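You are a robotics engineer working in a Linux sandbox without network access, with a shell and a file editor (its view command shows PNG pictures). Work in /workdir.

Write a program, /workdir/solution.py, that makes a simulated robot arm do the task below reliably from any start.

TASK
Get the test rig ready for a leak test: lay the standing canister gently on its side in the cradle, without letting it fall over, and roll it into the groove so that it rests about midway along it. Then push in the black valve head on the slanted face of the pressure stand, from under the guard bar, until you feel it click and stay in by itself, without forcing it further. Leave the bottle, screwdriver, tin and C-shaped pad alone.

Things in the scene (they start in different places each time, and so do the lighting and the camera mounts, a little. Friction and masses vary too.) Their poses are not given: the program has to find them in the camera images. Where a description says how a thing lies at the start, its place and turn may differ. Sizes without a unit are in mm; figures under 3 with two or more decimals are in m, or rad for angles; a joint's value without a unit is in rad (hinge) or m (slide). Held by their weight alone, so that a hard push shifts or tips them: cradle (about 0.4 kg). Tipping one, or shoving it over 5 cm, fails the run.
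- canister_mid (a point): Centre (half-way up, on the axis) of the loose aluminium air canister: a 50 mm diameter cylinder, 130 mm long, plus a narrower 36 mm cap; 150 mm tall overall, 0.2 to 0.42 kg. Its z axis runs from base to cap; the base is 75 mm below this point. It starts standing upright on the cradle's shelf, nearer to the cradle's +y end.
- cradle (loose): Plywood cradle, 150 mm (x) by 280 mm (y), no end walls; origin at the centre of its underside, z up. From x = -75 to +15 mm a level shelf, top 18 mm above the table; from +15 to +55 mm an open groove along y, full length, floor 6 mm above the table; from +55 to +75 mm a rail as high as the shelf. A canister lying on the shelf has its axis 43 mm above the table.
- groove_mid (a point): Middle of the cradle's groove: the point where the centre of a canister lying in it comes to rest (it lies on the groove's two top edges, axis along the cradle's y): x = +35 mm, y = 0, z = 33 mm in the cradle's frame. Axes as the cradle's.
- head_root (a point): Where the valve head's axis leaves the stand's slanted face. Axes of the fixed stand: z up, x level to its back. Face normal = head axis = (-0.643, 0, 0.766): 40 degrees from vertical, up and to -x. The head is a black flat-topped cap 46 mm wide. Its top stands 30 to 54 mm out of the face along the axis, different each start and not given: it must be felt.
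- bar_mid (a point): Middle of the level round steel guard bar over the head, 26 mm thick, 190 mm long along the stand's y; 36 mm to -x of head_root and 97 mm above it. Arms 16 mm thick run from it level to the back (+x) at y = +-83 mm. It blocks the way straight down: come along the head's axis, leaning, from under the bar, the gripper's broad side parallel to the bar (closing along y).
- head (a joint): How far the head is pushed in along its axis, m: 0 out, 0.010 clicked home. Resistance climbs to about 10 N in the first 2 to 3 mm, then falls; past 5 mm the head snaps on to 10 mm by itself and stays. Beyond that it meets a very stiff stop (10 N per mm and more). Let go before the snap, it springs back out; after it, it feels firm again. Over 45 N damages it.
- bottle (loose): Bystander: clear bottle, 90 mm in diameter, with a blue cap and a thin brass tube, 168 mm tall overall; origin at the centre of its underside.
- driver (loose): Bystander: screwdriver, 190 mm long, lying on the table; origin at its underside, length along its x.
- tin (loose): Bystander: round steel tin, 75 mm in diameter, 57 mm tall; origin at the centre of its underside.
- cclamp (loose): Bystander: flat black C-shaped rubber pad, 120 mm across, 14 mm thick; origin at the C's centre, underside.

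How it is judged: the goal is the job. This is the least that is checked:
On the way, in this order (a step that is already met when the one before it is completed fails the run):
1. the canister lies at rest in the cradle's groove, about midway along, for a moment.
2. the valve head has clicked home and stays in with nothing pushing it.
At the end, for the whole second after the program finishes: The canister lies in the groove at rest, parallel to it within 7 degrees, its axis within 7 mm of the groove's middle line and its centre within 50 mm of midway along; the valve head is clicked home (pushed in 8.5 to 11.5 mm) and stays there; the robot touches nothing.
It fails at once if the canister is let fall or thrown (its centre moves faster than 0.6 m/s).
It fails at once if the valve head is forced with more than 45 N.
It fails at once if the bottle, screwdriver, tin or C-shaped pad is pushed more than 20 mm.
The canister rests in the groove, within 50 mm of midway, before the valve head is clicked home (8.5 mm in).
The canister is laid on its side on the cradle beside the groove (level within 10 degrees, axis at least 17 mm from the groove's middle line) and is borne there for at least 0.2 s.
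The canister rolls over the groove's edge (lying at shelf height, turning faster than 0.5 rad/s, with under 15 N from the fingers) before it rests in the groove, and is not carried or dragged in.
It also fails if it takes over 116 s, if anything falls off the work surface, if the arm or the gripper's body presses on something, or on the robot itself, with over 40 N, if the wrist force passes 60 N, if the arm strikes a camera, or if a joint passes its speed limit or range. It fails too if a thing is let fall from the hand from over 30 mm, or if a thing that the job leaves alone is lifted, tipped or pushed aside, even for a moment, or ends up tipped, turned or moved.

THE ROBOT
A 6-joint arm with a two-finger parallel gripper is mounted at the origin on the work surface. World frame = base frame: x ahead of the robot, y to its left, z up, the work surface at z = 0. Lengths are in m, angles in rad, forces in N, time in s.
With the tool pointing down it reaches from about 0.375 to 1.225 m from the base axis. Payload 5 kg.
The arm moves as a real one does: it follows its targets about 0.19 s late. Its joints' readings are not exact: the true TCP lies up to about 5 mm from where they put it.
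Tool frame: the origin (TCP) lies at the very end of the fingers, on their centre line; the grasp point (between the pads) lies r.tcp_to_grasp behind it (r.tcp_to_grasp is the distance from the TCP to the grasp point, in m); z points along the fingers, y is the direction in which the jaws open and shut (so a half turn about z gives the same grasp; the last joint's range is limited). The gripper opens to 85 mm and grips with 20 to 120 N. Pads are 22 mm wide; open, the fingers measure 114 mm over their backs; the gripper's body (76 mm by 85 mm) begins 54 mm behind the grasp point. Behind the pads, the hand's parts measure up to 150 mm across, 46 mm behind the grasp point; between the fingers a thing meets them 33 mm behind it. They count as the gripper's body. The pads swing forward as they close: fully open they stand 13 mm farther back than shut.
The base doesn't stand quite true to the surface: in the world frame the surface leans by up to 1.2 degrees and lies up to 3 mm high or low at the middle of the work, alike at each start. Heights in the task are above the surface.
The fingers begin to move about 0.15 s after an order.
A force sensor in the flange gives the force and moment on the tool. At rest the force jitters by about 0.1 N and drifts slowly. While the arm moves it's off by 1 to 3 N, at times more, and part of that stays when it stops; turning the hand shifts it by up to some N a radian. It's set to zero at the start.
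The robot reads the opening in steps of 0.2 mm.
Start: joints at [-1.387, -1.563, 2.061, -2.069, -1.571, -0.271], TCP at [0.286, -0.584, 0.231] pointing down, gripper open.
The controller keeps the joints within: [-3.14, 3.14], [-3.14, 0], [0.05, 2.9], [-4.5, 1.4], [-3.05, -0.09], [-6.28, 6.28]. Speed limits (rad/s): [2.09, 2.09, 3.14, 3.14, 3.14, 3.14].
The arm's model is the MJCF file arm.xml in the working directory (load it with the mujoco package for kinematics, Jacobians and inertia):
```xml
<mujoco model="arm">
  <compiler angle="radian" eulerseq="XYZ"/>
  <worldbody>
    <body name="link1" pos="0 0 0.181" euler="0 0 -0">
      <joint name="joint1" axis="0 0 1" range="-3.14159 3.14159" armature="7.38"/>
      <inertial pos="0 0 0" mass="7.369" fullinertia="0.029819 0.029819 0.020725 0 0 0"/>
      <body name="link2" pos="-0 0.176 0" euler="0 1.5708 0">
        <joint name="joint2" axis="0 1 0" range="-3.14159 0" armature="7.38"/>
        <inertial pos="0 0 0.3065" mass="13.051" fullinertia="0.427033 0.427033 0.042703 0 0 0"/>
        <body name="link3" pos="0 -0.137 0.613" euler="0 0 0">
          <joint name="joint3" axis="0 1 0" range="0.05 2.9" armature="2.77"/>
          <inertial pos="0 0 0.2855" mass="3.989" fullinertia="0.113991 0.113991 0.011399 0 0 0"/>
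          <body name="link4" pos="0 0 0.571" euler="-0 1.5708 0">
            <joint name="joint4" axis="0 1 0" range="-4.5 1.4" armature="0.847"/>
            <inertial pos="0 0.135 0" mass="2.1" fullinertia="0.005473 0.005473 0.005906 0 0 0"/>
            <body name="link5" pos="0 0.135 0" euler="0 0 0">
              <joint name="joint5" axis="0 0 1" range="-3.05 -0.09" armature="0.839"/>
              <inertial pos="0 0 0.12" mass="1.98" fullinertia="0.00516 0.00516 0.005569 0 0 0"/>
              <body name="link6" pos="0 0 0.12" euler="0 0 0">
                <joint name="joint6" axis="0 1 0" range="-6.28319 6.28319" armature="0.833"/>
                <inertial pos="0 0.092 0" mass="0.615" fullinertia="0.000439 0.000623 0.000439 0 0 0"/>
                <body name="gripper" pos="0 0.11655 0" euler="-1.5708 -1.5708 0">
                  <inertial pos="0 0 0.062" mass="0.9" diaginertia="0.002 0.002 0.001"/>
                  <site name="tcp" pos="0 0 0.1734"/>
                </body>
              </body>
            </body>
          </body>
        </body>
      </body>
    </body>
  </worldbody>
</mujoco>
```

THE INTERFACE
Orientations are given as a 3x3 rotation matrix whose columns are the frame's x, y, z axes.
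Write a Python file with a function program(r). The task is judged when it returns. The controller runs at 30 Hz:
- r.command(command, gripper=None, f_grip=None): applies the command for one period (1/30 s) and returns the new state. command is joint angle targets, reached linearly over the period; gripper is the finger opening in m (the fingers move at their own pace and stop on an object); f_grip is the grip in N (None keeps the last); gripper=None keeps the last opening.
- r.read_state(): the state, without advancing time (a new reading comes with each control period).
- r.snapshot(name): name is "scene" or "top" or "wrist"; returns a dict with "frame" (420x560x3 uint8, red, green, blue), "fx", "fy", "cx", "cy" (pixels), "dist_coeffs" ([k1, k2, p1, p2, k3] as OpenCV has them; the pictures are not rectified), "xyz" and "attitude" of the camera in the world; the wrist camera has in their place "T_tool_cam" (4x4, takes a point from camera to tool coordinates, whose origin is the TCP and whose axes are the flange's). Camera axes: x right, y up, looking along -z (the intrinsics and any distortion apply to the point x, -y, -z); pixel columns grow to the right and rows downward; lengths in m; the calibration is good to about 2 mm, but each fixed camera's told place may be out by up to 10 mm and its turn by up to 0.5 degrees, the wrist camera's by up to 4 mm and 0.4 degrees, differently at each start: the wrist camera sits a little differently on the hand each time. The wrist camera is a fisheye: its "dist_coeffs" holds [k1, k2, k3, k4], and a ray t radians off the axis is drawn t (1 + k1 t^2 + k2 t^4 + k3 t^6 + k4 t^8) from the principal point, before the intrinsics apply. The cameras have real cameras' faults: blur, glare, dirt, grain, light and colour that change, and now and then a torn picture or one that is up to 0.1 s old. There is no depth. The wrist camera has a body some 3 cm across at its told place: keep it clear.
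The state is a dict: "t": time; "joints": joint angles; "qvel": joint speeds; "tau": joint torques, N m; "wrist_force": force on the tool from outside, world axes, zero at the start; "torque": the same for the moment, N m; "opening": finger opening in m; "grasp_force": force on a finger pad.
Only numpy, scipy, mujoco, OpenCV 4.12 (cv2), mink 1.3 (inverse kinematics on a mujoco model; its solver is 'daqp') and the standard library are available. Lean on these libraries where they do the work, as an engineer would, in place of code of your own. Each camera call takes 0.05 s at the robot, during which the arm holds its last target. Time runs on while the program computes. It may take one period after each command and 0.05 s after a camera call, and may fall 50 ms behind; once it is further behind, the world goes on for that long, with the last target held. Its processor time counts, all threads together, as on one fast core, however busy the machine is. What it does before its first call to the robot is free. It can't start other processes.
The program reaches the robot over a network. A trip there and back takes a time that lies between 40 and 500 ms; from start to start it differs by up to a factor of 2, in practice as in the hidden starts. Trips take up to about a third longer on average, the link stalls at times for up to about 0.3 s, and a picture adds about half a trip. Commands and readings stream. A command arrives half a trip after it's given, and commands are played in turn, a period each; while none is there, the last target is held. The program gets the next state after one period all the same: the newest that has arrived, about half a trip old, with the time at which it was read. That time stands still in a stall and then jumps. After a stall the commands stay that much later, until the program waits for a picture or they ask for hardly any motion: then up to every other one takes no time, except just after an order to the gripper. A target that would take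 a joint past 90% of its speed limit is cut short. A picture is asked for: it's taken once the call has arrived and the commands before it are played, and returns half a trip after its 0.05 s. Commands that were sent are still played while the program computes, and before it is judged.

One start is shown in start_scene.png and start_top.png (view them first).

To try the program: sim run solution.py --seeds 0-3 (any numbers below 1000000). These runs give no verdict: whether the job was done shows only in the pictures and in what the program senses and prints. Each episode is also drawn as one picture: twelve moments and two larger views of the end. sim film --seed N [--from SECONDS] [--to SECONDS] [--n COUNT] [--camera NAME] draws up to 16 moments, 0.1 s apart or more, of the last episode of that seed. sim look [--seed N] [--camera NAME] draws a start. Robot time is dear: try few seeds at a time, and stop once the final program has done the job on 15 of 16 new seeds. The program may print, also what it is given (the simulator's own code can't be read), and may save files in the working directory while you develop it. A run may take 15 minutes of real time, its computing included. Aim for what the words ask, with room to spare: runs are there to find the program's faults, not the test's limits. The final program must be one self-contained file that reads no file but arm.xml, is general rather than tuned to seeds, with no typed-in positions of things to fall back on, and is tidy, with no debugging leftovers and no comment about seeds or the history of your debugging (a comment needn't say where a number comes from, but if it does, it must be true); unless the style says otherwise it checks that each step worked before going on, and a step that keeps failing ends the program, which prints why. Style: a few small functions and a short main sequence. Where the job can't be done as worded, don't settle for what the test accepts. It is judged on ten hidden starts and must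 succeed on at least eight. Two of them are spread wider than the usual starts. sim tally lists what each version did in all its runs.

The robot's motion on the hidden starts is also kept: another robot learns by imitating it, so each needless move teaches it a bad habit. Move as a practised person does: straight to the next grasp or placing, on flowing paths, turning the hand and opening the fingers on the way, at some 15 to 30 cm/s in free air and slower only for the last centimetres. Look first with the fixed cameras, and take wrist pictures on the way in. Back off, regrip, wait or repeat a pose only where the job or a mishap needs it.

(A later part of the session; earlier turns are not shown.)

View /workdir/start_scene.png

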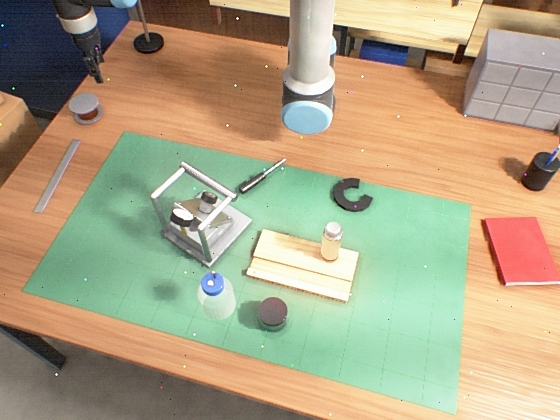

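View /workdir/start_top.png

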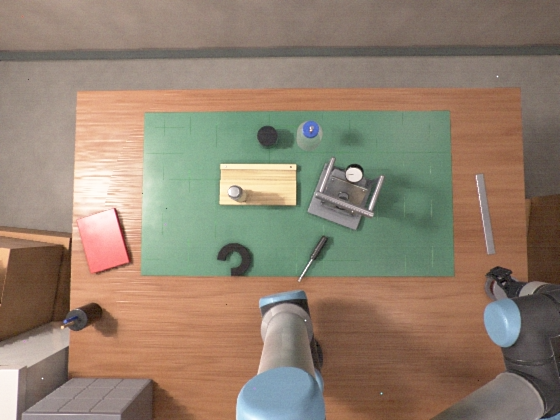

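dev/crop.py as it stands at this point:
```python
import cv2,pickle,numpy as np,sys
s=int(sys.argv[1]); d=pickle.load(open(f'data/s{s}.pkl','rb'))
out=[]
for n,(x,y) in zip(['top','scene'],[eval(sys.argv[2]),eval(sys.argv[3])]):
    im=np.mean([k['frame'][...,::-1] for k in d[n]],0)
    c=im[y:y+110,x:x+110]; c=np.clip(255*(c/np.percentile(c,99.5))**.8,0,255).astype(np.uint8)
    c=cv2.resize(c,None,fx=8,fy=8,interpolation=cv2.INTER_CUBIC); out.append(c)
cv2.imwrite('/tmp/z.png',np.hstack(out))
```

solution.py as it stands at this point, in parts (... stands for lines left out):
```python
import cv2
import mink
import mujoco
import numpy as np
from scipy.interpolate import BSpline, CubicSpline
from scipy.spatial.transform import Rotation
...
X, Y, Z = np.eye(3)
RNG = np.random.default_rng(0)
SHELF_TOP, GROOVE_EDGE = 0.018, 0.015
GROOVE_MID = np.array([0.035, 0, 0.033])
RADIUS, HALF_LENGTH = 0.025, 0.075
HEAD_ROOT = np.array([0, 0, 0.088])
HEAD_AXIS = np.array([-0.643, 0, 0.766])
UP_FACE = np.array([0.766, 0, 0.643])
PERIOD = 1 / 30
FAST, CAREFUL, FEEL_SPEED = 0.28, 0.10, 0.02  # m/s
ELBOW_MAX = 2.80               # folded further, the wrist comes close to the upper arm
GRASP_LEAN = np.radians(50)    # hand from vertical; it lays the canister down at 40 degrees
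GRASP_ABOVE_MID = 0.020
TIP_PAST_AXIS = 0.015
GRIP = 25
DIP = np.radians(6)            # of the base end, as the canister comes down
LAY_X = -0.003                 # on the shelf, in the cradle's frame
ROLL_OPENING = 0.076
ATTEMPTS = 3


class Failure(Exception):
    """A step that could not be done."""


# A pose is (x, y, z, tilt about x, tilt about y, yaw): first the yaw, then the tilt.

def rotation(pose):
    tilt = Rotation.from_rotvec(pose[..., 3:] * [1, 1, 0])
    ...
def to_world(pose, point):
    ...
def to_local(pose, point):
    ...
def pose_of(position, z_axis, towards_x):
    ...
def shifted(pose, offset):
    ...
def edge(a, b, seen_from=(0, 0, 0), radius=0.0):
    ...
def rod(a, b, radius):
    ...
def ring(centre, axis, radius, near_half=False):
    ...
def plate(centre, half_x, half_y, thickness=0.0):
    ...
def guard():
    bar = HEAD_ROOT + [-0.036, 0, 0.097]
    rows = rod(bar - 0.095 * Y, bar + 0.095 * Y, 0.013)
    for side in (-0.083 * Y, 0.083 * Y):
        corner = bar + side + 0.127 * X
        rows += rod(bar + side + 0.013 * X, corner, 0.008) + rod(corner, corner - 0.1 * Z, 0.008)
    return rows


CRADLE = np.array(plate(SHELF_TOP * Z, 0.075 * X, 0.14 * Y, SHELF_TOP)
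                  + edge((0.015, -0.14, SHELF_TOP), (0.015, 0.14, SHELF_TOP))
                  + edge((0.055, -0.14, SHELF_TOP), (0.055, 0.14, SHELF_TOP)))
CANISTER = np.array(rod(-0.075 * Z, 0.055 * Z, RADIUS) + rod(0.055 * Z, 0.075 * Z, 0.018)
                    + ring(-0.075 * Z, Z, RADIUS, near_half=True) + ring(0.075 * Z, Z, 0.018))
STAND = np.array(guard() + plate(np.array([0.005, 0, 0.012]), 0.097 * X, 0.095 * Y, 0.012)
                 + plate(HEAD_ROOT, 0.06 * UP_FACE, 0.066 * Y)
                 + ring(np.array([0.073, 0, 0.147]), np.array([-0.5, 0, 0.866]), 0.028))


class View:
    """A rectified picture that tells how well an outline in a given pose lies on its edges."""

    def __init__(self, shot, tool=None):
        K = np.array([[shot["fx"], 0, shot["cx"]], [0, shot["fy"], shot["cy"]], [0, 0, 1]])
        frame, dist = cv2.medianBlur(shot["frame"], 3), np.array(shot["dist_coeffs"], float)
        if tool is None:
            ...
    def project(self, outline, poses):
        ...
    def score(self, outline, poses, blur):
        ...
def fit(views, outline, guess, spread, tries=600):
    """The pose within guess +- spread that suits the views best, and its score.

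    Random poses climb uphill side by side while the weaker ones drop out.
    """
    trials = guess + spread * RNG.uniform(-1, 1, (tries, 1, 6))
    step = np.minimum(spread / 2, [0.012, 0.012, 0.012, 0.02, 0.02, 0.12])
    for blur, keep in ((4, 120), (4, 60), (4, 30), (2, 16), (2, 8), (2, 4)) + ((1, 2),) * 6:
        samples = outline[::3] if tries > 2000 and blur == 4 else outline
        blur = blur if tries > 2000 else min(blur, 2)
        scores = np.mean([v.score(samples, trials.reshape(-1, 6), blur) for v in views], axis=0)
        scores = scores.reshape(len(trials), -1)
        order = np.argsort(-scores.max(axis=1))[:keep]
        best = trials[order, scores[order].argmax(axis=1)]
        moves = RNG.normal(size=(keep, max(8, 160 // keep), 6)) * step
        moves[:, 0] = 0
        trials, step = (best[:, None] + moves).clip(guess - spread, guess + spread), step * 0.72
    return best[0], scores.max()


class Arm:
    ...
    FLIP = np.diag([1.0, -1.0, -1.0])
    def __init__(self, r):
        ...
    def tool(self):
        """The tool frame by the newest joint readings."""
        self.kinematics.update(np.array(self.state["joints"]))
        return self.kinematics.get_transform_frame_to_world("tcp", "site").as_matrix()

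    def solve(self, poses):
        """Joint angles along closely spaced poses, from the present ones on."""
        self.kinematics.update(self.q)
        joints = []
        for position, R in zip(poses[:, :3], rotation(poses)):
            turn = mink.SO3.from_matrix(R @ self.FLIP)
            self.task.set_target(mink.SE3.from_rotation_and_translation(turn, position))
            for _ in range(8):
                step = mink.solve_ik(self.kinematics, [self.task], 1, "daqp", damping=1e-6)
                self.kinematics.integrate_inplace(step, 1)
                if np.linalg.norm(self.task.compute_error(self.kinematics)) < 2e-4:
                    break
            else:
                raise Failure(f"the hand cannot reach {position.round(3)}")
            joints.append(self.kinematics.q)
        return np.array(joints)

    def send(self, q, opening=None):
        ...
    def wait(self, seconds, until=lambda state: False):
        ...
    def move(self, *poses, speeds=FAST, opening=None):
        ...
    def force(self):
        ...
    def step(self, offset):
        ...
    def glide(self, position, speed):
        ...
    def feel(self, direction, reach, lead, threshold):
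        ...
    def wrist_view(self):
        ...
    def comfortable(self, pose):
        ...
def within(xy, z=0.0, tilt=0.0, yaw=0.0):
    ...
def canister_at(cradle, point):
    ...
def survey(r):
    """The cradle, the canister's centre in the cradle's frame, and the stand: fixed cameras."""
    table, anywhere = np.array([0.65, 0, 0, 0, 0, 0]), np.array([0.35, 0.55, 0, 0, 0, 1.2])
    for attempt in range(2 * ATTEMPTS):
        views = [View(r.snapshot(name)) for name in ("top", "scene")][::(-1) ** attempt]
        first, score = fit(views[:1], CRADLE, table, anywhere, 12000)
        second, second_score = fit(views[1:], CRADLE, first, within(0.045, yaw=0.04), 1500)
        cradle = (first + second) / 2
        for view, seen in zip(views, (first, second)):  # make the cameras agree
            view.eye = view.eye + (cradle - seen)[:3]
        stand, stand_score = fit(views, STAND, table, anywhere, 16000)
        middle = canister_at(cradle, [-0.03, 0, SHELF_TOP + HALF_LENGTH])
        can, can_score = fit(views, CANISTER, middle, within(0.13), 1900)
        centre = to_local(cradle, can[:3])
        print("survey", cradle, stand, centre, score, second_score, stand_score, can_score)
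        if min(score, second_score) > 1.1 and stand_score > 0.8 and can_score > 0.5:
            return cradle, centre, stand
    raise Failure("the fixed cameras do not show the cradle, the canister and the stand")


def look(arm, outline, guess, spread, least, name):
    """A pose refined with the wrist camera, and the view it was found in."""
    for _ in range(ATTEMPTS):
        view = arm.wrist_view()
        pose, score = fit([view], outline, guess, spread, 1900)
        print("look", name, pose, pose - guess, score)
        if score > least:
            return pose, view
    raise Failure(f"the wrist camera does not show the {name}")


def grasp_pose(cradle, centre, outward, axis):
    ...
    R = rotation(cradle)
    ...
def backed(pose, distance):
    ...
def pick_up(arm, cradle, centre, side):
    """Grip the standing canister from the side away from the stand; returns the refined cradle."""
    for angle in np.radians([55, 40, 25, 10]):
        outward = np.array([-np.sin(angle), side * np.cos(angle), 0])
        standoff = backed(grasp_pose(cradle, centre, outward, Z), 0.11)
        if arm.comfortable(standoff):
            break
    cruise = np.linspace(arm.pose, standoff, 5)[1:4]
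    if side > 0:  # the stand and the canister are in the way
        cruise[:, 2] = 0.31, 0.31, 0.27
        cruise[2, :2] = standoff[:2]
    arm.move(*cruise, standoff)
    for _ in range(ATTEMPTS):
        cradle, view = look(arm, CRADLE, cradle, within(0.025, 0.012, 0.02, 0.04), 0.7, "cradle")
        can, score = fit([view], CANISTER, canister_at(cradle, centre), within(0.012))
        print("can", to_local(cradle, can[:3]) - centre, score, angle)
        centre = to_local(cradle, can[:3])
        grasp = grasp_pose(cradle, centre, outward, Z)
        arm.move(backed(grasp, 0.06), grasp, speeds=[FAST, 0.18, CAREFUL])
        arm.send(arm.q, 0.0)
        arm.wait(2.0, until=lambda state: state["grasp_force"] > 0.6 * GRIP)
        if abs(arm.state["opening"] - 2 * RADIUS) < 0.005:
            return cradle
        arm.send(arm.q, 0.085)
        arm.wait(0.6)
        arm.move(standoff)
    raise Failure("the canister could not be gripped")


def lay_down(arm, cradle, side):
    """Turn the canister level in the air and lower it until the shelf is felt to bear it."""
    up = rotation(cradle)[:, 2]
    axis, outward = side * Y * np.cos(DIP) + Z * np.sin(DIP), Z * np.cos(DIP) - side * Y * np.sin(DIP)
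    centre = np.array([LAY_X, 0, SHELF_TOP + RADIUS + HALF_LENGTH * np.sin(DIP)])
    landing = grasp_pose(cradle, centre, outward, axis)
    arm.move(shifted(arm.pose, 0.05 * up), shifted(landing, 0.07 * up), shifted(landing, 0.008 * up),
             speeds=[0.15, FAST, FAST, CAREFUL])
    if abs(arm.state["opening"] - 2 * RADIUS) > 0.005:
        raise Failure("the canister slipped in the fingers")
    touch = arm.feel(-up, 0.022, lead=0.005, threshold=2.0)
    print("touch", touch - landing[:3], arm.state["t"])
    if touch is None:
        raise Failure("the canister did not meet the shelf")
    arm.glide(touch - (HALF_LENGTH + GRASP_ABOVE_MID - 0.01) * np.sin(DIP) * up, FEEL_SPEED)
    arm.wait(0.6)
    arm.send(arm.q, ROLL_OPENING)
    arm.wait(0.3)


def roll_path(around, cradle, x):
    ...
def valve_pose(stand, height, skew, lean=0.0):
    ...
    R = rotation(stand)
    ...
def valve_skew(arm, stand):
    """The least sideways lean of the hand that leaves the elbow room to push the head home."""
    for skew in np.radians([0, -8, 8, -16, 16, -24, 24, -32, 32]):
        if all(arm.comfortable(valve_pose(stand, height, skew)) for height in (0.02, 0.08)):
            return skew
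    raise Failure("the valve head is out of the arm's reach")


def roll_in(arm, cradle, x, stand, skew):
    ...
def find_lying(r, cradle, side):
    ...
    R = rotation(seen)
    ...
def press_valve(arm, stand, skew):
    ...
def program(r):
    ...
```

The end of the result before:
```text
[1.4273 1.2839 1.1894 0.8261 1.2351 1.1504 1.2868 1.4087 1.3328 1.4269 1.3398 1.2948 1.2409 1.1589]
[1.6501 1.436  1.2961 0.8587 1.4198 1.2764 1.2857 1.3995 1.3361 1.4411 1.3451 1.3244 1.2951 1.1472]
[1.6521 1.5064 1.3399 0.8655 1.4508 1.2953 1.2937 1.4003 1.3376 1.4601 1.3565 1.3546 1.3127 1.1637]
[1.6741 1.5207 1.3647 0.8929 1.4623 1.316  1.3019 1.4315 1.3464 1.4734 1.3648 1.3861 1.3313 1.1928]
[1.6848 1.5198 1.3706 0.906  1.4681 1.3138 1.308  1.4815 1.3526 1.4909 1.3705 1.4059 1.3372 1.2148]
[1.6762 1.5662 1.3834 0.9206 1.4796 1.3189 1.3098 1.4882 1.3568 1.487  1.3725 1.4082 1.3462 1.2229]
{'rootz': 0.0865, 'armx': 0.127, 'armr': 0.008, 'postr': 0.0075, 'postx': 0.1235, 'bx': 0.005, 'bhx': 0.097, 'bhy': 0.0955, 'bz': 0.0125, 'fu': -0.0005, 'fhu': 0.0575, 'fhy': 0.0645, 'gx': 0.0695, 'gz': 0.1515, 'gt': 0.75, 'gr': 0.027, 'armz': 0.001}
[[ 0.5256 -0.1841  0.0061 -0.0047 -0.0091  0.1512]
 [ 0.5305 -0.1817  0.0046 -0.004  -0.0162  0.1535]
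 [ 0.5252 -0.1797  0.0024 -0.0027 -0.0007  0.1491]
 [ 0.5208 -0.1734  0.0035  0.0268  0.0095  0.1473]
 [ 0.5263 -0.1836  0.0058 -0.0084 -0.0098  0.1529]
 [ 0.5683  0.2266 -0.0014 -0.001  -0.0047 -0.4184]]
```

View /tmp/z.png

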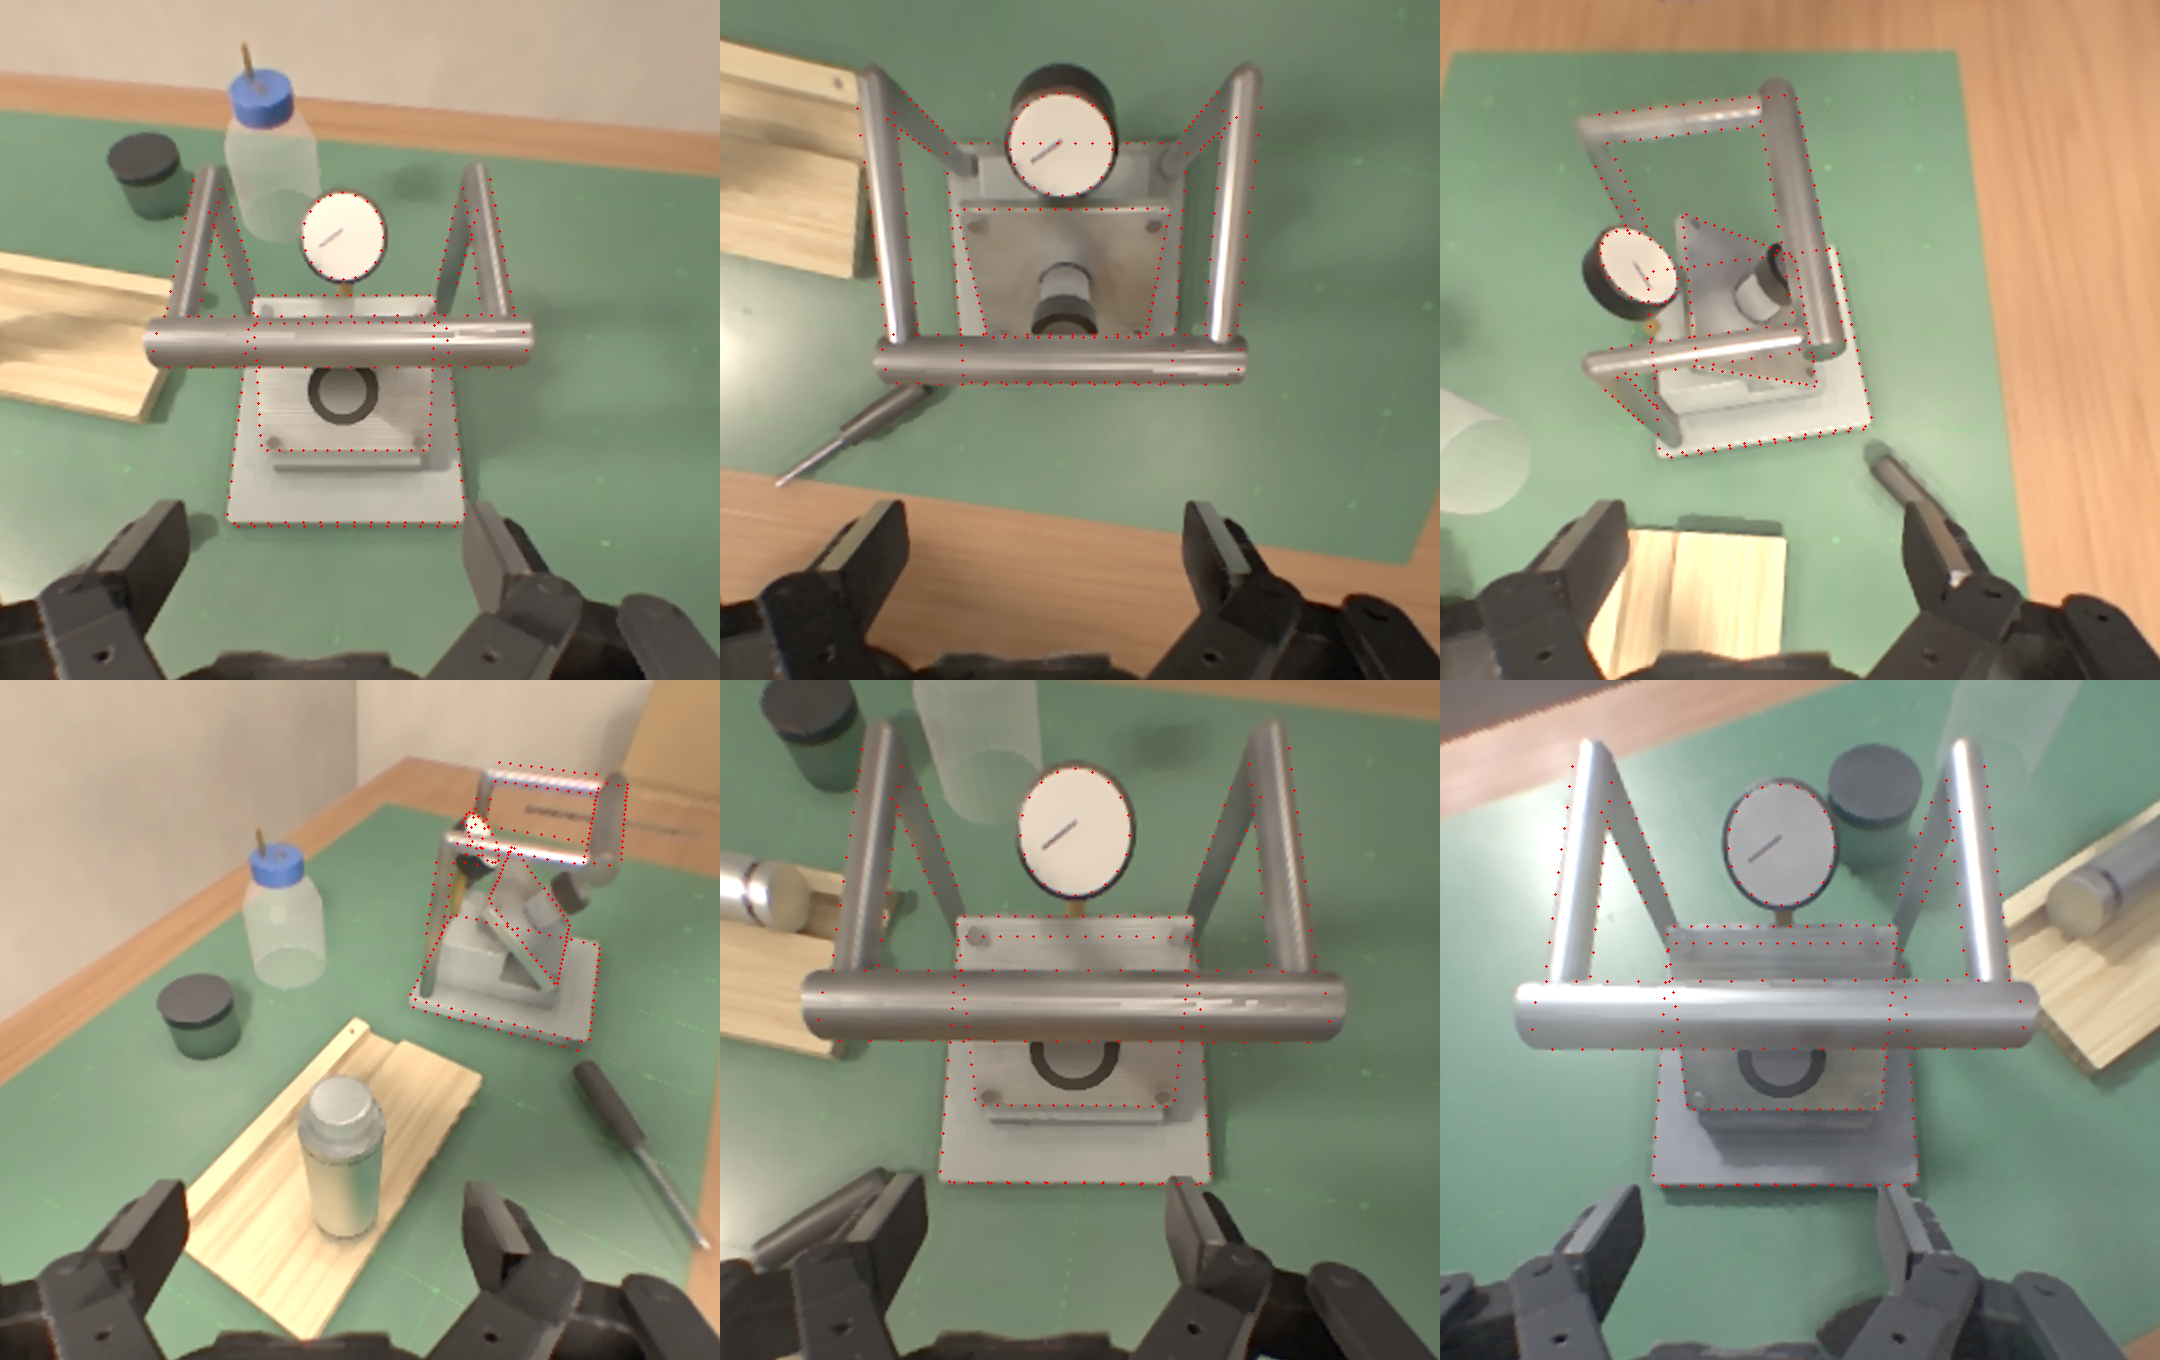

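```bash
cd /workdir; cat > solution.py <<'E'
"""Lay the canister in the cradle, roll it into the groove, and click the valve head home."""
import cv2
import mink
import mujoco
import numpy as np
from scipy.interpolate import BSpline, CubicSpline
from scipy.spatial.transform import Rotation

cv2.setNumThreads(1)
RNG = np.random.default_rng(0)
X, Y, Z = np.eye(3)

# Shapes, each in its own frame. The stand's origin is on the table, under the head's root.
RADIUS, HALF_LENGTH = 0.025, 0.075
SHELF_TOP, GROOVE_EDGE, GROOVE_X = 0.018, 0.015, 0.035
HEAD_ROOT = 0.086 * Z
HEAD_AXIS = np.array([-0.643, 0, 0.766])
UP_FACE = np.array([0.766, 0, 0.643])

PERIOD = 1 / 30
FAST, CAREFUL, ROLLING, FEELING = 0.28, 0.10, 0.06, 0.014  # m/s
JOINT_SPEEDS = np.array([1.1, 1.1, 1.4, 1.6, 1.6, 1.8])
ELBOW_MAX = 2.78             # folded further, the wrist comes close to the upper arm
GRIP = 25                    # N: holds the canister, yet lets it pivot when its base lands
GRASP_LEAN = np.radians(50)  # between the hand and the canister's axis
GRASP_ABOVE_MID = 0.020
TIP_PAST_AXIS = 0.015
DIP = np.radians(6)          # of the canister's base end as it comes down
LAY_X = -0.002               # where it is laid, in the cradle's frame
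OPEN, ROLL_OPENING = 0.085, 0.070
ATTEMPTS = 3


class Failure(Exception):
    """A step that could not be done."""


# ---- Poses: (x, y, z, tilt about x, tilt about y, yaw); the yaw applies first ----

def rotation(pose):
    tilt = Rotation.from_rotvec(pose[..., 3:] * [1, 1, 0])
    return (tilt * Rotation.from_rotvec(pose[..., 3:] * Z)).as_matrix()


def to_world(pose, point):
    return pose[:3] + rotation(pose) @ point


def to_local(pose, point):
    return (point - pose[:3]) @ rotation(pose)


def shifted(pose, offset):
    return pose + np.r_[offset, 0, 0, 0]


def pose_in(frame, point, z_axis=Z, towards_x=X):
    """The world pose of a point and two directions that are given in `frame`."""
    R = rotation(frame)
    tilt = Rotation.align_vectors(R @ z_axis, Z)[0]
    x, y, _ = tilt.inv().apply(R @ towards_x)
    return np.r_[to_world(frame, point), tilt.as_rotvec()[:2], np.arctan2(y, x)]


# ---- Outlines: rows of point, direction, side it is seen from (0: any), silhouette radius ----

def edge(a, b, seen_from=(0, 0, 0), radius=0.0):
    length = np.linalg.norm(b - a)
    count = int(length / 0.012) + 1
    return [[*(a + (b - a) * (i + 0.5) / count), *(b - a) / length, *seen_from, radius]
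            for i in range(count)]


def rod(a, b, radius):
    return edge(a, b, radius=radius) + edge(a, b, radius=-radius)


def ring(centre, axis, radius, near_half=False):
    spokes = [np.cos(a) * Y + np.sin(a) * np.cross(axis, Y) for a in np.arange(20) * np.pi / 10]
    return [[*(centre + radius * s), *np.cross(axis, s), *s * near_half, 0] for s in spokes]


def plate(centre, half_x, half_y, thickness=0.0):
    rows = []
    for out, along in ((half_x, half_y), (-half_x, half_y), (half_y, half_x), (-half_y, half_x)):
        a, b = centre + out - along, centre + out + along
        rows += edge(a, b)
        if thickness:
            rows += edge(a - thickness * Z, b - thickness * Z, seen_from=out)
    return rows


def guard():
    bar = HEAD_ROOT + [-0.036, 0, 0.097]
    rows = rod(bar - 0.095 * Y, bar + 0.095 * Y, 0.013)
    for joint in (bar - 0.083 * Y, bar + 0.083 * Y):
        corner = joint + 0.124 * X
        rows += rod(joint + 0.013 * X, corner, 0.008) + rod(corner, corner - 0.1 * Z, 0.008)
    return rows


CRADLE = np.array(plate(SHELF_TOP * Z, 0.075 * X, 0.14 * Y, SHELF_TOP)
                  + plate(SHELF_TOP * Z + GROOVE_X * X, 0.02 * X, 0.14 * Y))
CANISTER = np.array(rod(-0.075 * Z, 0.055 * Z, RADIUS) + rod(0.055 * Z, 0.075 * Z, 0.018)
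                    + ring(-0.075 * Z, Z, RADIUS, near_half=True) + ring(0.075 * Z, Z, 0.018))
STAND = np.array(guard() + plate(0.005 * X + 0.012 * Z, 0.097 * X, 0.095 * Y, 0.012)
                 + plate(HEAD_ROOT, 0.0575 * UP_FACE, 0.0645 * Y)
                 + ring(0.07 * X + 0.151 * Z, HEAD_AXIS, 0.027))  # the gauge's dial


# ---- Seeing ----

class View:
    """A rectified picture that tells how well an outline in a given pose lies on its edges."""

    def __init__(self, shot, tool=None):
        K = np.array([[shot["fx"], 0, shot["cx"]], [0, shot["fy"], shot["cy"]], [0, 0, 1]])
        frame, dist = cv2.medianBlur(shot["frame"], 3), np.array(shot["dist_coeffs"], float)
        if tool is None:
            attitude, self.eye = np.array(shot["attitude"]), np.array(shot["xyz"])
            frame = cv2.undistort(frame, K, dist)
        else:
            camera = tool @ shot["T_tool_cam"]
            attitude, self.eye = camera[:3, :3], camera[:3, 3]
            frame = cv2.fisheye.undistortImage(frame, K, dist, Knew=K)
        self.projection = (K * [1, -1, -1]) @ attitude.T
        red, green, _ = cv2.split(np.log(frame.astype(np.float32) + 8))
        layers = cv2.merge([3 * (green - red), (green + red) / 2])  # hue, brightness
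        self.slopes = {}
        for blur in (1, 2, 4):
            soft = cv2.GaussianBlur(layers, (0, 0), blur)
            gx, gy = (cv2.Sobel(soft, -1, *d, scale=blur / 8) for d in ((1, 0), (0, 1)))
            contrast = cv2.blur(cv2.magnitude(gx, gy), (8 * blur + 1,) * 2) + 0.03
            self.slopes[blur] = cv2.merge([gx / contrast, gy / contrast])

    def project(self, outline, poses):
        """Each sample's pixel, direction in the picture and visibility, for each pose."""
        point, direction, seen_from, radius = np.split(outline.T.astype(np.float32), [3, 6, 9])
        R = rotation(poses)
        ray = point - ((self.eye - poses[:, None, :3]) @ R).astype(np.float32).transpose(0, 2, 1)
        side = np.cross(ray, direction[None], axis=1)
        ray += radius * side / np.linalg.norm(side, axis=1, keepdims=True)
        P = (self.projection @ R).astype(np.float32)
        p, d = P @ ray, P @ direction
        pixel = p[:, :2] / np.maximum(p[:, 2:], 1e-3)
        tangent = d[:, :2] - pixel * d[:, 2:]
        tangent /= np.linalg.norm(tangent, axis=1, keepdims=True)
        return pixel, tangent, (ray * seen_from).sum(axis=1) <= 0

    def score(self, outline, poses, blur):
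        pixel, tangent, seen = self.project(outline, poses)
        slopes = cv2.split(cv2.remap(self.slopes[blur], pixel[:, 0], pixel[:, 1], cv2.INTER_LINEAR))
        tx, ty = tangent[:, 0], tangent[:, 1]
        match = sum(abs(gx * ty - gy * tx) - abs(gx * tx + gy * ty)
                    for gx, gy in zip(slopes[:2], slopes[2:]))
        return (match * seen).sum(axis=1) / seen.sum(axis=1)


def within(x, y, z=0.0, tilt=0.0, yaw=0.0):
    return np.array([x, y, z, tilt, tilt, yaw])


def fit(views, outline, guess, spread, tries=1000):
    """The pose within guess +- spread that suits the views best, and its score.

    Random poses climb uphill side by side while the weaker ones drop out.
    """
    coarsest = 4 if spread[5] > 0.5 else 2
    trials = guess + spread * RNG.uniform(-1, 1, (tries, 1, 6))
    step = np.minimum(spread / 2, within(0.012, 0.012, 0.012, 0.02, 0.12))
    for blur, keep in [(coarsest, n) for n in (120, 60, 30)] + [(2, 16), (2, 8)] + [(1, 2)] * 7:
        samples = outline[::3] if blur == 4 else outline
        scores = np.mean([view.score(samples, trials.reshape(-1, 6), blur) for view in views], 0)
        scores = scores.reshape(len(trials), -1)
        order = np.argsort(-scores.max(axis=1))[:keep]
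        best = trials[order, scores[order].argmax(axis=1)]
        moves = RNG.normal(size=(keep, max(8, 160 // keep), 6)) * step
        moves[:, 0] = 0
        trials, step = (best[:, None] + moves).clip(guess - spread, guess + spread), step * 0.72
    return best[0], scores.max()


def survey(r):
    """By the fixed cameras: the cradle, the canister's centre in its frame, and the stand."""
    in_reach, anywhere = np.array([0.62, 0, 0, 0, 0, 0]), within(0.32, 0.52, yaw=1.2)
    for attempt in range(2 * ATTEMPTS):
        views = [View(r.snapshot(name)) for name in ("top", "scene")]
        if attempt % 2:
            views.reverse()
        tries = 10000 + 4000 * attempt
        first, first_score = fit(views[:1], CRADLE, in_reach, anywhere, tries)
        second, second_score = fit(views[1:], CRADLE, first, within(0.045, 0.045, yaw=0.04))
        cradle = (first + second) / 2
        for view, seen in zip(views, (first, second)):  # make the two cameras agree
            view.eye = view.eye + (cradle - seen)[:3]
        stand, stand_score = fit(views, STAND, in_reach, anywhere, tries)
        shelf = pose_in(cradle, [-0.03, 0, SHELF_TOP + HALF_LENGTH])
        extent = np.abs(rotation(cradle)[:2, :2]) @ [0.035, 0.13]
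        can, can_score = fit(views, CANISTER, shelf, within(*extent))
        if min(first_score, second_score) > 1.1 and stand_score > 0.8 and can_score > 0.5:
            return cradle, to_local(cradle, can[:3]), stand
    raise Failure("the fixed cameras do not show the cradle, the canister and the stand")


def look_closely(arm, outline, guess, name):
    """A pose refined by the wrist camera, and the view it was found in."""
    for _ in range(ATTEMPTS):
        view = arm.wrist_view()
        pose, score = fit([view], outline, guess, within(0.03, 0.03, 0.012, 0.02, 0.04), 2000)
        if score > 0.75:
            return pose, view
    raise Failure(f"the wrist camera does not show the {name}")


def find_lying(r, cradle, side, camera):
    """By a fixed camera: the lying canister's centre in the cradle's frame, or None."""
    view = View(r.snapshot(camera))
    seen, _ = fit([view], CRADLE, cradle * [1, 1, 0, 0, 0, 1], within(0.03, 0.03, yaw=0.04), 400)
    guess = pose_in(seen, [0.017, 0, 0.036], side * Y)
    can, score = fit([view], CANISTER, guess, within(0.028, 0.055), 400)
    return to_local(seen, can[:3]) if score > 0.5 else None


# ---- Moving ----

class Arm:
    """Flowing and guarded moves of the hand. In its poses z points from fingertips to wrist."""

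    def __init__(self, r):
        self.r = r
        self.kinematics = mink.Configuration(mujoco.MjModel.from_xml_path("arm.xml"))
        self.task = mink.FrameTask("tcp", "site", position_cost=1, orientation_cost=0.3)
        self.state = r.read_state()
        self.q = np.array(self.state["joints"])
        self.no_force = np.zeros(3)
        tool = self.tool()
        self.pose = np.r_[tool[:3, 3], 0, 0, np.arctan2(tool[1, 0], tool[0, 0])]

    def tool(self):
        """The tool frame by the newest joint readings."""
        self.kinematics.update(np.array(self.state["joints"]))
        return self.kinematics.get_transform_frame_to_world("tcp", "site").as_matrix()

    def resistance(self, direction):
        """The force against `direction`, above what the last `feel` found in free air."""
        return (self.no_force - self.state["wrist_force"]) @ direction

    def solve(self, poses):
        """Joint angles along closely spaced poses, from the present ones on."""
        self.kinematics.update(self.q)
        joints = []
        for position, R in zip(poses[:, :3], rotation(poses)):
            turn = mink.SO3.from_matrix(R * [1, -1, -1])
            self.task.set_target(mink.SE3.from_rotation_and_translation(turn, position))
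            for _ in range(8):
                step = mink.solve_ik(self.kinematics, [self.task], 1, "daqp", damping=1e-6)
                self.kinematics.integrate_inplace(step, 1)
                if np.linalg.norm(self.task.compute_error(self.kinematics)) < 2e-4:
                    break
            else:
                raise Failure(f"the hand cannot reach {position.round(3)}")
            joints.append(self.kinematics.q)
        return np.array(joints)

    def comfortable(self, *poses):
        """Whether the poses can be held without folding the elbow too far."""
        try:
            joints = self.solve(np.vstack([np.linspace(self.pose, poses[0], 5)[1:-1], *poses]))
        except Failure:
            return False
        return joints[-len(poses):, 2].max() < ELBOW_MAX

    def send(self, q, opening=None):
        self.q, self.state = q, self.r.command(q, opening, GRIP)

    def fingers(self, opening):
        self.send(self.q, opening)

    def wait(self, seconds, until=lambda: False):
        for _ in range(round(seconds / PERIOD)):
            if until():
                return True
            self.send(self.q)
        return False

    def move(self, *poses, speeds=FAST):
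        """Sweep past the poses and stop at the last; `speeds` begins with the present pose's."""
        controls = np.c_[[self.pose, *poses], np.broadcast_to(speeds, len(poses) + 1)]
        degree = min(3, len(poses))
        knots = np.pad(np.linspace(0, 1, len(controls) - degree + 1), degree, "edge")
        curve = BSpline(knots, controls, degree)
        sparse, u = np.linspace(0, 1, 10 * len(poses) + 1), np.linspace(0, 1, 300)
        joints, path = CubicSpline(sparse, self.solve(curve(sparse)[:, :6])), curve(u)
        travel = np.linalg.norm(np.diff(path[:, :3], axis=0), axis=1) / path[1:, 6]
        turning = np.abs(np.diff(joints(u), axis=0) / JOINT_SPEEDS).max(axis=1)
        times = np.r_[0, np.cumsum(np.maximum(travel, turning))]
        window = np.hanning(14)[1:-1]  # eases the start and the stop
        ticks = np.arange(2 - len(window), times[-1] / PERIOD + len(window)) * PERIOD
        for progress in np.convolve(np.interp(ticks, times, u), window / window.sum(), "valid"):
            self.send(joints(progress))
        self.pose = poses[-1]

    def step(self, offset):
        self.pose = shifted(self.pose, offset)
        self.send(self.solve(self.pose[None])[0])

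    def glide(self, position):
        """Go on for a few millimetres at feeling speed."""
        offset = position - self.pose[:3]
        count = int(np.linalg.norm(offset) / (FEELING * PERIOD)) + 1
        for _ in range(count):
            self.step(offset / count)

    def feel(self, direction, reach, threshold, name):
        """Advance until something resists, and return where it did.

        The readings come late, so the target is kept within 6.5 mm of them.
        """
        start, forces = self.pose[:3], []
        for _ in range(round(15 / PERIOD)):
            covered = (self.tool()[:3, 3] - start) @ direction
            if covered > -0.001:
                forces.append(self.state["wrist_force"])
                self.no_force = np.median(forces[-20:], axis=0)
                if self.resistance(direction) > threshold:
                    return start + covered * direction
            if covered > reach:
                break
            room = max(covered, 0) + 0.0065 - (self.pose[:3] - start) @ direction
            self.step(np.clip(room, 0, FEELING * PERIOD) * direction)
        raise Failure(f"the {name} was not felt")

    def wrist_view(self):
        self.wait(0.2)  # the arm trails its targets
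        shot = self.r.snapshot("wrist")
        self.state = self.r.read_state()
        return View(shot, self.tool())


# ---- The job. `side` is the sign of the cradle's y that leads away from the stand ----

def grasp_pose(cradle, centre, outward, axis):
    """The hand round a canister whose cap points along `axis`, reaching in from `outward`."""
    back = np.sin(GRASP_LEAN) * outward + np.cos(GRASP_LEAN) * axis
    return pose_in(cradle, centre + GRASP_ABOVE_MID * axis - TIP_PAST_AXIS * back, back, axis)


def lying_pose(cradle, x, y, side):
    """The hand round a canister that rests on the shelf with its cap end raised by DIP."""
    centre = np.array([x, y, SHELF_TOP + RADIUS + HALF_LENGTH * np.sin(DIP)])
    return grasp_pose(cradle, centre, *Rotation.from_rotvec(side * DIP * X).apply([Z, side * Y]))


def valve_pose(stand, height, skew, lean=0.0):
    """The fingertips `height` out of the face, on the half of the head away from the bar."""
    back = np.cos(skew) * HEAD_AXIS + np.sin(skew) * Y + lean * UP_FACE
    return pose_in(stand, HEAD_ROOT + height * HEAD_AXIS - 0.012 * UP_FACE, back, UP_FACE)


def backed(pose, distance):
    return shifted(pose, distance * rotation(pose)[:, 2])


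def holding(arm):
    return abs(arm.state["opening"] - 2 * RADIUS) < 0.005


def go_to_canister(arm, cradle, centre, side):
    """Stop short of the canister, as far round to the robot's side as the elbow allows."""
    for angle in np.radians([55, 40, 25, 10]):
        outward = np.array([-np.sin(angle), side * np.cos(angle), 0])
        standoff = backed(grasp_pose(cradle, centre, outward, Z), 0.11)
        if arm.comfortable(standoff):
            break
    route = np.linspace(arm.pose, standoff, 5)[1:]
    if side > 0:  # over the stand and the canister
        route[:3, 2] = 0.32, 0.32, 0.27
        route[2, :2] = standoff[:2]
    arm.move(*route)
    return outward


def pick_up(arm, cradle, centre, side):
    """Grip the standing canister; returns the cradle's pose as the wrist camera saw it."""
    outward = go_to_canister(arm, cradle, centre, side)
    standoff = arm.pose
    for _ in range(ATTEMPTS):
        cradle, view = look_closely(arm, CRADLE, cradle, "cradle")
        can, score = fit([view], CANISTER, pose_in(cradle, centre), within(0.014, 0.014), 300)
        if score < 0.5:
            continue
        centre = to_local(cradle, can[:3])
        grasp = grasp_pose(cradle, centre, outward, Z)
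        arm.move(backed(grasp, 0.07), grasp, speeds=[FAST, 0.18, CAREFUL])
        arm.fingers(0.0)
        arm.wait(2.0, until=lambda: arm.state["grasp_force"] > 0.7 * GRIP)
        if holding(arm):
            return cradle
        arm.fingers(OPEN)
        arm.wait(0.6)
        arm.move(standoff)
    raise Failure("the canister could not be gripped")


def lay_down(arm, cradle, side):
    """Turn the canister over, land its base end, and let it pivot level between the pads."""
    up, landing = rotation(cradle)[:, 2], lying_pose(cradle, LAY_X, 0, side)
    arm.move(shifted(arm.pose, 0.06 * up), shifted(landing, 0.07 * up), shifted(landing, 0.01 * up),
             speeds=[0.15, FAST, FAST, CAREFUL])
    if not holding(arm):
        raise Failure("the canister slipped in the fingers")
    touch = arm.feel(-up, 0.025, 2.3, "shelf")
    arm.glide(touch - ((HALF_LENGTH + GRASP_ABOVE_MID) * np.sin(DIP) - 0.001) * up)
    arm.wait(0.1)
    arm.fingers(ROLL_OPENING)
    arm.wait(0.1)


def roll(arm, cradle, x, standoff):
    """Roll the canister between the open fingers from `x` over the edge; sweep on to `standoff`.

    The pad rises as fast as it advances: it then turns the canister instead of skidding it.
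    """
    across, _, up = rotation(cradle).T
    slack = ROLL_OPENING / 2 - RADIUS
    end = slack + GROOVE_EDGE + 0.010 - x
    stroke = [shifted(arm.pose, a * across + b * up) for a, b in (
        (slack / 3, -0.006), (slack, -0.007), (end - 0.007, 0.011), (end + 0.002, 0.019),
        (end, 0.05), (end - 0.01, 0.13))]
    over = (stroke[-1] + 3 * standoff) / 4
    over[2], over[3:5] = 0.28, 0.7 * over[3:5]
    arm.move(*stroke, over, standoff, speeds=[ROLLING] * 5 + [0.15] + [FAST] * 3)


def roll_into_groove(arm, cradle, side, standoff):
    x = LAY_X
    for attempt in range(1, ATTEMPTS + 1):
        roll(arm, cradle, x, standoff)
        found = []
        for camera in ("scene", "top", "scene"):
            centre = find_lying(arm.r, cradle, side, camera)
            if centre is not None:
                if abs(centre[0] - GROOVE_X) < 0.009 and abs(centre[1]) < 0.045:
                    return
                found.append(centre)
        if not found or attempt == ATTEMPTS:
            break
        x, y, _ = np.median(found, axis=0)
        if x > GROOVE_EDGE + 0.005:
            break
        around = shifted(lying_pose(cradle, x, y, side), -0.009 * Z)
        over = (standoff + around) / 2
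        over[2] = 0.3
        arm.move(over, shifted(around, 0.17 * Z), shifted(around, 0.06 * Z), around,
                 speeds=[FAST] * 3 + [CAREFUL, 0.04])
    raise Failure("the canister is not seen midway in the groove")


def valve_skew(arm, stand):
    """The least sideways lean of the hand that leaves the elbow room to push the head home."""
    for skew in np.radians([0, -8, 8, -16, 16, -24, 24, -32, 32]):
        if arm.comfortable(valve_pose(stand, 0.09, skew), valve_pose(stand, 0.02, skew)):
            return skew
    raise Failure("the valve head is out of the arm's reach")


def press_valve(arm, stand, skew):
    """Feel for the head and push it past its snap, short of its stop, until it lets go."""
    inward = -rotation(stand) @ HEAD_AXIS
    arm.fingers(0.0)
    arm.move(valve_pose(stand, 0.10, skew), valve_pose(stand, 0.064, skew),
             speeds=[FAST, 0.15, CAREFUL])
    touch = arm.feel(inward, 0.046, 4.0, "valve head")

    def clicked():
        return (arm.tool()[:3, 3] - touch) @ inward > 0.005 and arm.resistance(inward) < 2.0

    for depth in (0.007, 0.0085, 0.010):
        arm.glide(touch + depth * inward)
        home = arm.wait(1.2, until=lambda: clicked() or arm.resistance(inward) > 20) and clicked()
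        if home or arm.resistance(inward) > 20:
            break
    arm.move(shifted(arm.pose, -0.06 * inward), speeds=0.18)
    if not home:
        raise Failure("the valve head did not click")


def program(r):
    arm = Arm(r)
    try:
        cradle, centre, stand = survey(r)
        side = -np.sign(to_local(cradle, stand[:3])[1])
        skew = valve_skew(arm, stand)
        cradle = pick_up(arm, cradle, centre, side)
        lay_down(arm, cradle, side)
        roll_into_groove(arm, cradle, side, valve_pose(stand, 0.14, skew, lean=0.15))
        stand, _ = look_closely(arm, STAND, stand, "stand")
        press_valve(arm, stand, skew)
        print("The canister is in the groove and the valve head has clicked home.")
    except Failure as failure:
        print("Stopped:", failure)
E
cat > dev/stress.py <<'E'
import sys,time,pickle; sys.path[:0]=['.','dev']
import numpy as np, cv2, solution as S
np.set_printoptions(precision=3,suppress=True,linewidth=200)
rg=np.random.default_rng(1)
def degrade(f,mode):
    f=f.astype(np.float32)
    if mode==1: f=f*.25+rg.normal(0,2,f.shape)
    if mode==2: f=f*1.5+rg.normal(0,8,f.shape)
    if mode==3: f=cv2.GaussianBlur(f,(0,0),1.5)+rg.normal(0,10,f.shape)
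    return f.clip(0,255).astype(np.uint8)
class R:
    def __init__(s,d,m): s.d=d;s.n=0;s.m=m
    def snapshot(s,n): s.n+=1; k=dict(s.d[n][(s.n-1)//2%2]); k['frame']=degrade(k['frame'],s.m); return k
_fit=S.fit; sc=[]
def fit(*a): p,s=_fit(*a); sc.append(s); return p,s
S.fit=fit
for s in range(18):
    d=pickle.load(open(f'data/s{s}.pkl','rb')); line=f'{s:2d}'
    for m in (0,0,1,2,3):
        r=R(d,m); t=time.process_time(); sc.clear()
        try: cr,ce,st=S.survey(r)
        except S.Failure: line+=f' | FAIL {np.array(sc[-4:])}'; continue
        v=np.r_[cr[:2],ce[:2],st[:2]]
        if len(line)<3: ref=v; line+=f' {ce[:2]} {time.process_time()-t:.2f}s'
        line+=f' | n{r.n//2} e{abs(v-ref).max()*1e3:.0f} '+' '.join(f'{x:.2f}' for x in sc[-4:])
    print(line)
E
OMP_NUM_THREADS=1 python dev/stress.py
```

```text
 0 [-0.033  0.017] 0.67s | n1 e0 1.85 1.49 1.26 0.87 | n1 e0 1.84 1.49 1.26 0.87 | n1 e1 1.48 1.32 1.05 0.69 | FAIL [0.84  0.589 1.009 0.159] | FAIL [1.07  1.065 0.872 0.539]
 1 [-0.042  0.087] 0.59s | n1 e0 2.29 1.92 1.20 0.97 | n1 e0 2.29 1.92 1.20 0.97 | n1 e1 1.95 1.67 0.95 0.78 | n1 e1 1.54 1.65 1.04 0.71 | FAIL [1.327 1.446 0.735 0.579]
 2 [-0.035  0.086] 0.62s | n1 e0 2.26 1.92 1.45 1.02 | n1 e0 2.26 1.92 1.45 1.00 | n1 e1 2.05 1.65 1.19 0.91 | n1 e1 1.71 1.30 1.30 0.79 | n1 e2 1.49 1.24 0.96 0.64
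 3 [-0.027  0.037] 0.64s | n1 e0 2.39 1.91 1.41 1.17 | n1 e0 2.39 1.91 1.42 1.17 | n1 e0 2.07 1.70 1.18 1.01 | n1 e1 1.85 1.46 1.28 1.11 | n1 e1 1.50 1.37 0.90 0.86
 4 [-0.025  0.059] 0.62s | n1 e0 2.31 1.98 1.22 1.14 | n1 e0 2.31 1.98 1.23 1.14 | n1 e1 1.97 1.64 0.95 0.88 | n1 e1 1.51 1.75 1.09 1.18 | n4 e1 1.33 1.45 0.83 0.67
 5 [-0.023  0.08 ] 0.63s | n1 e0 2.52 1.97 1.18 1.07 | n1 e0 2.52 1.97 1.18 1.07 | n1 e0 2.25 1.76 0.99 0.92 | n1 e27 1.75 1.74 1.01 0.52 | FAIL [1.419 1.692 0.78  0.723]
 6 [-0.023 -0.061] 0.63s | n1 e0 2.49 2.13 1.37 1.18 | n1 e0 2.49 2.13 1.37 1.18 | n1 e1 2.31 1.88 1.17 0.98 | n1 e1 1.79 1.62 1.30 0.75 | n1 e2 1.62 1.43 0.94 0.79
 7 [-0.027  0.092] 0.62s | n1 e0 2.53 1.97 1.33 1.22 | n1 e0 2.53 1.97 1.33 1.22 | n1 e2 2.25 1.36 0.87 0.87 | n1 e2 1.88 1.68 1.08 0.79 | FAIL [1.132 1.707 0.7   0.729]
 8 [-0.024  0.105] 0.61s | n1 e0 2.38 1.69 1.43 0.94 | n1 e0 2.38 1.69 1.43 0.95 | n1 e0 2.13 1.51 1.18 0.81 | FAIL [0.847 0.842 0.876 0.623] | n1 e1 1.57 1.10 0.92 0.63
 9 [-0.018  0.082] 0.58s | n1 e0 1.90 1.77 1.07 1.04 | n1 e0 1.90 1.77 1.07 1.04 | n1 e1 1.63 1.50 0.93 0.86 | FAIL [0.904 0.091 0.582 0.127] | FAIL [1.12  1.242 0.789 0.586]
10 [-0.028 -0.002] 0.60s | n1 e0 2.25 2.07 1.40 1.14 | n1 e0 2.25 2.07 1.41 1.14 | n1 e0 1.99 1.80 1.14 1.06 | n1 e2 1.49 1.63 1.23 0.80 | n1 e3 1.47 1.38 0.93 0.77
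11 [-0.099  0.109] 0.63s | n1 e0 1.40 2.13 1.27 0.55 | n1 e0 1.40 2.13 1.27 0.55 | n1 e71 1.16 1.76 0.95 0.55 | FAIL [2.058 0.397 0.868 0.545] | FAIL [1.442 0.822 0.731 0.46 ]
12 [-0.025  0.035] 0.59s | n1 e0 2.43 1.71 1.33 0.91 | n1 e0 2.43 1.71 1.33 0.91 | n1 e1 2.15 1.46 1.12 0.80 | FAIL [1.125 1.715 1.185 0.423] | n1 e1 1.57 1.22 0.88 0.60
13 [-0.037 -0.006] 0.65s | n1 e0 2.23 1.77 1.23 1.44 | n1 e0 2.23 1.77 1.23 1.44 | n1 e1 2.02 1.53 1.03 1.27 | FAIL [0.984 2.062 1.107 1.083] | n2 e2 1.19 1.44 0.81 0.98
14 [-0.026  0.047] 0.63s | n1 e0 2.30 2.05 1.20 1.22 | n1 e0 2.30 2.05 1.20 1.22 | n1 e0 2.03 1.82 0.99 1.05 | n1 e0 1.67 1.72 0.94 1.00 | n2 e2 1.31 1.49 0.82 0.80
15 [-0.019  0.018] 0.63s | n1 e0 2.23 1.85 1.27 1.01 | n1 e0 2.24 1.85 1.28 1.01 | n1 e1 2.02 1.40 0.87 0.82 | n2 e81 1.63 1.65 1.06 0.56 | FAIL [1.137 1.461 0.698 0.46 ]
16 [-0.025  0.047] 0.61s | n1 e0 2.36 1.89 1.14 0.94 | n1 e0 2.36 1.89 1.14 0.94 | n1 e0 2.10 1.51 0.92 0.73 | n1 e3 1.82 1.84 1.02 0.81 | FAIL [1.294 1.575 0.718 0.554]
17 [-0.042  0.053] 0.59s | n1 e0 2.27 2.16 1.42 1.00 | n1 e0 2.27 2.16 1.42 1.00 | n1 e0 2.04 1.84 1.14 0.81 | n1 e1 1.56 2.01 1.21 0.84 | n1 e4 1.43 1.46 0.88 0.62
```

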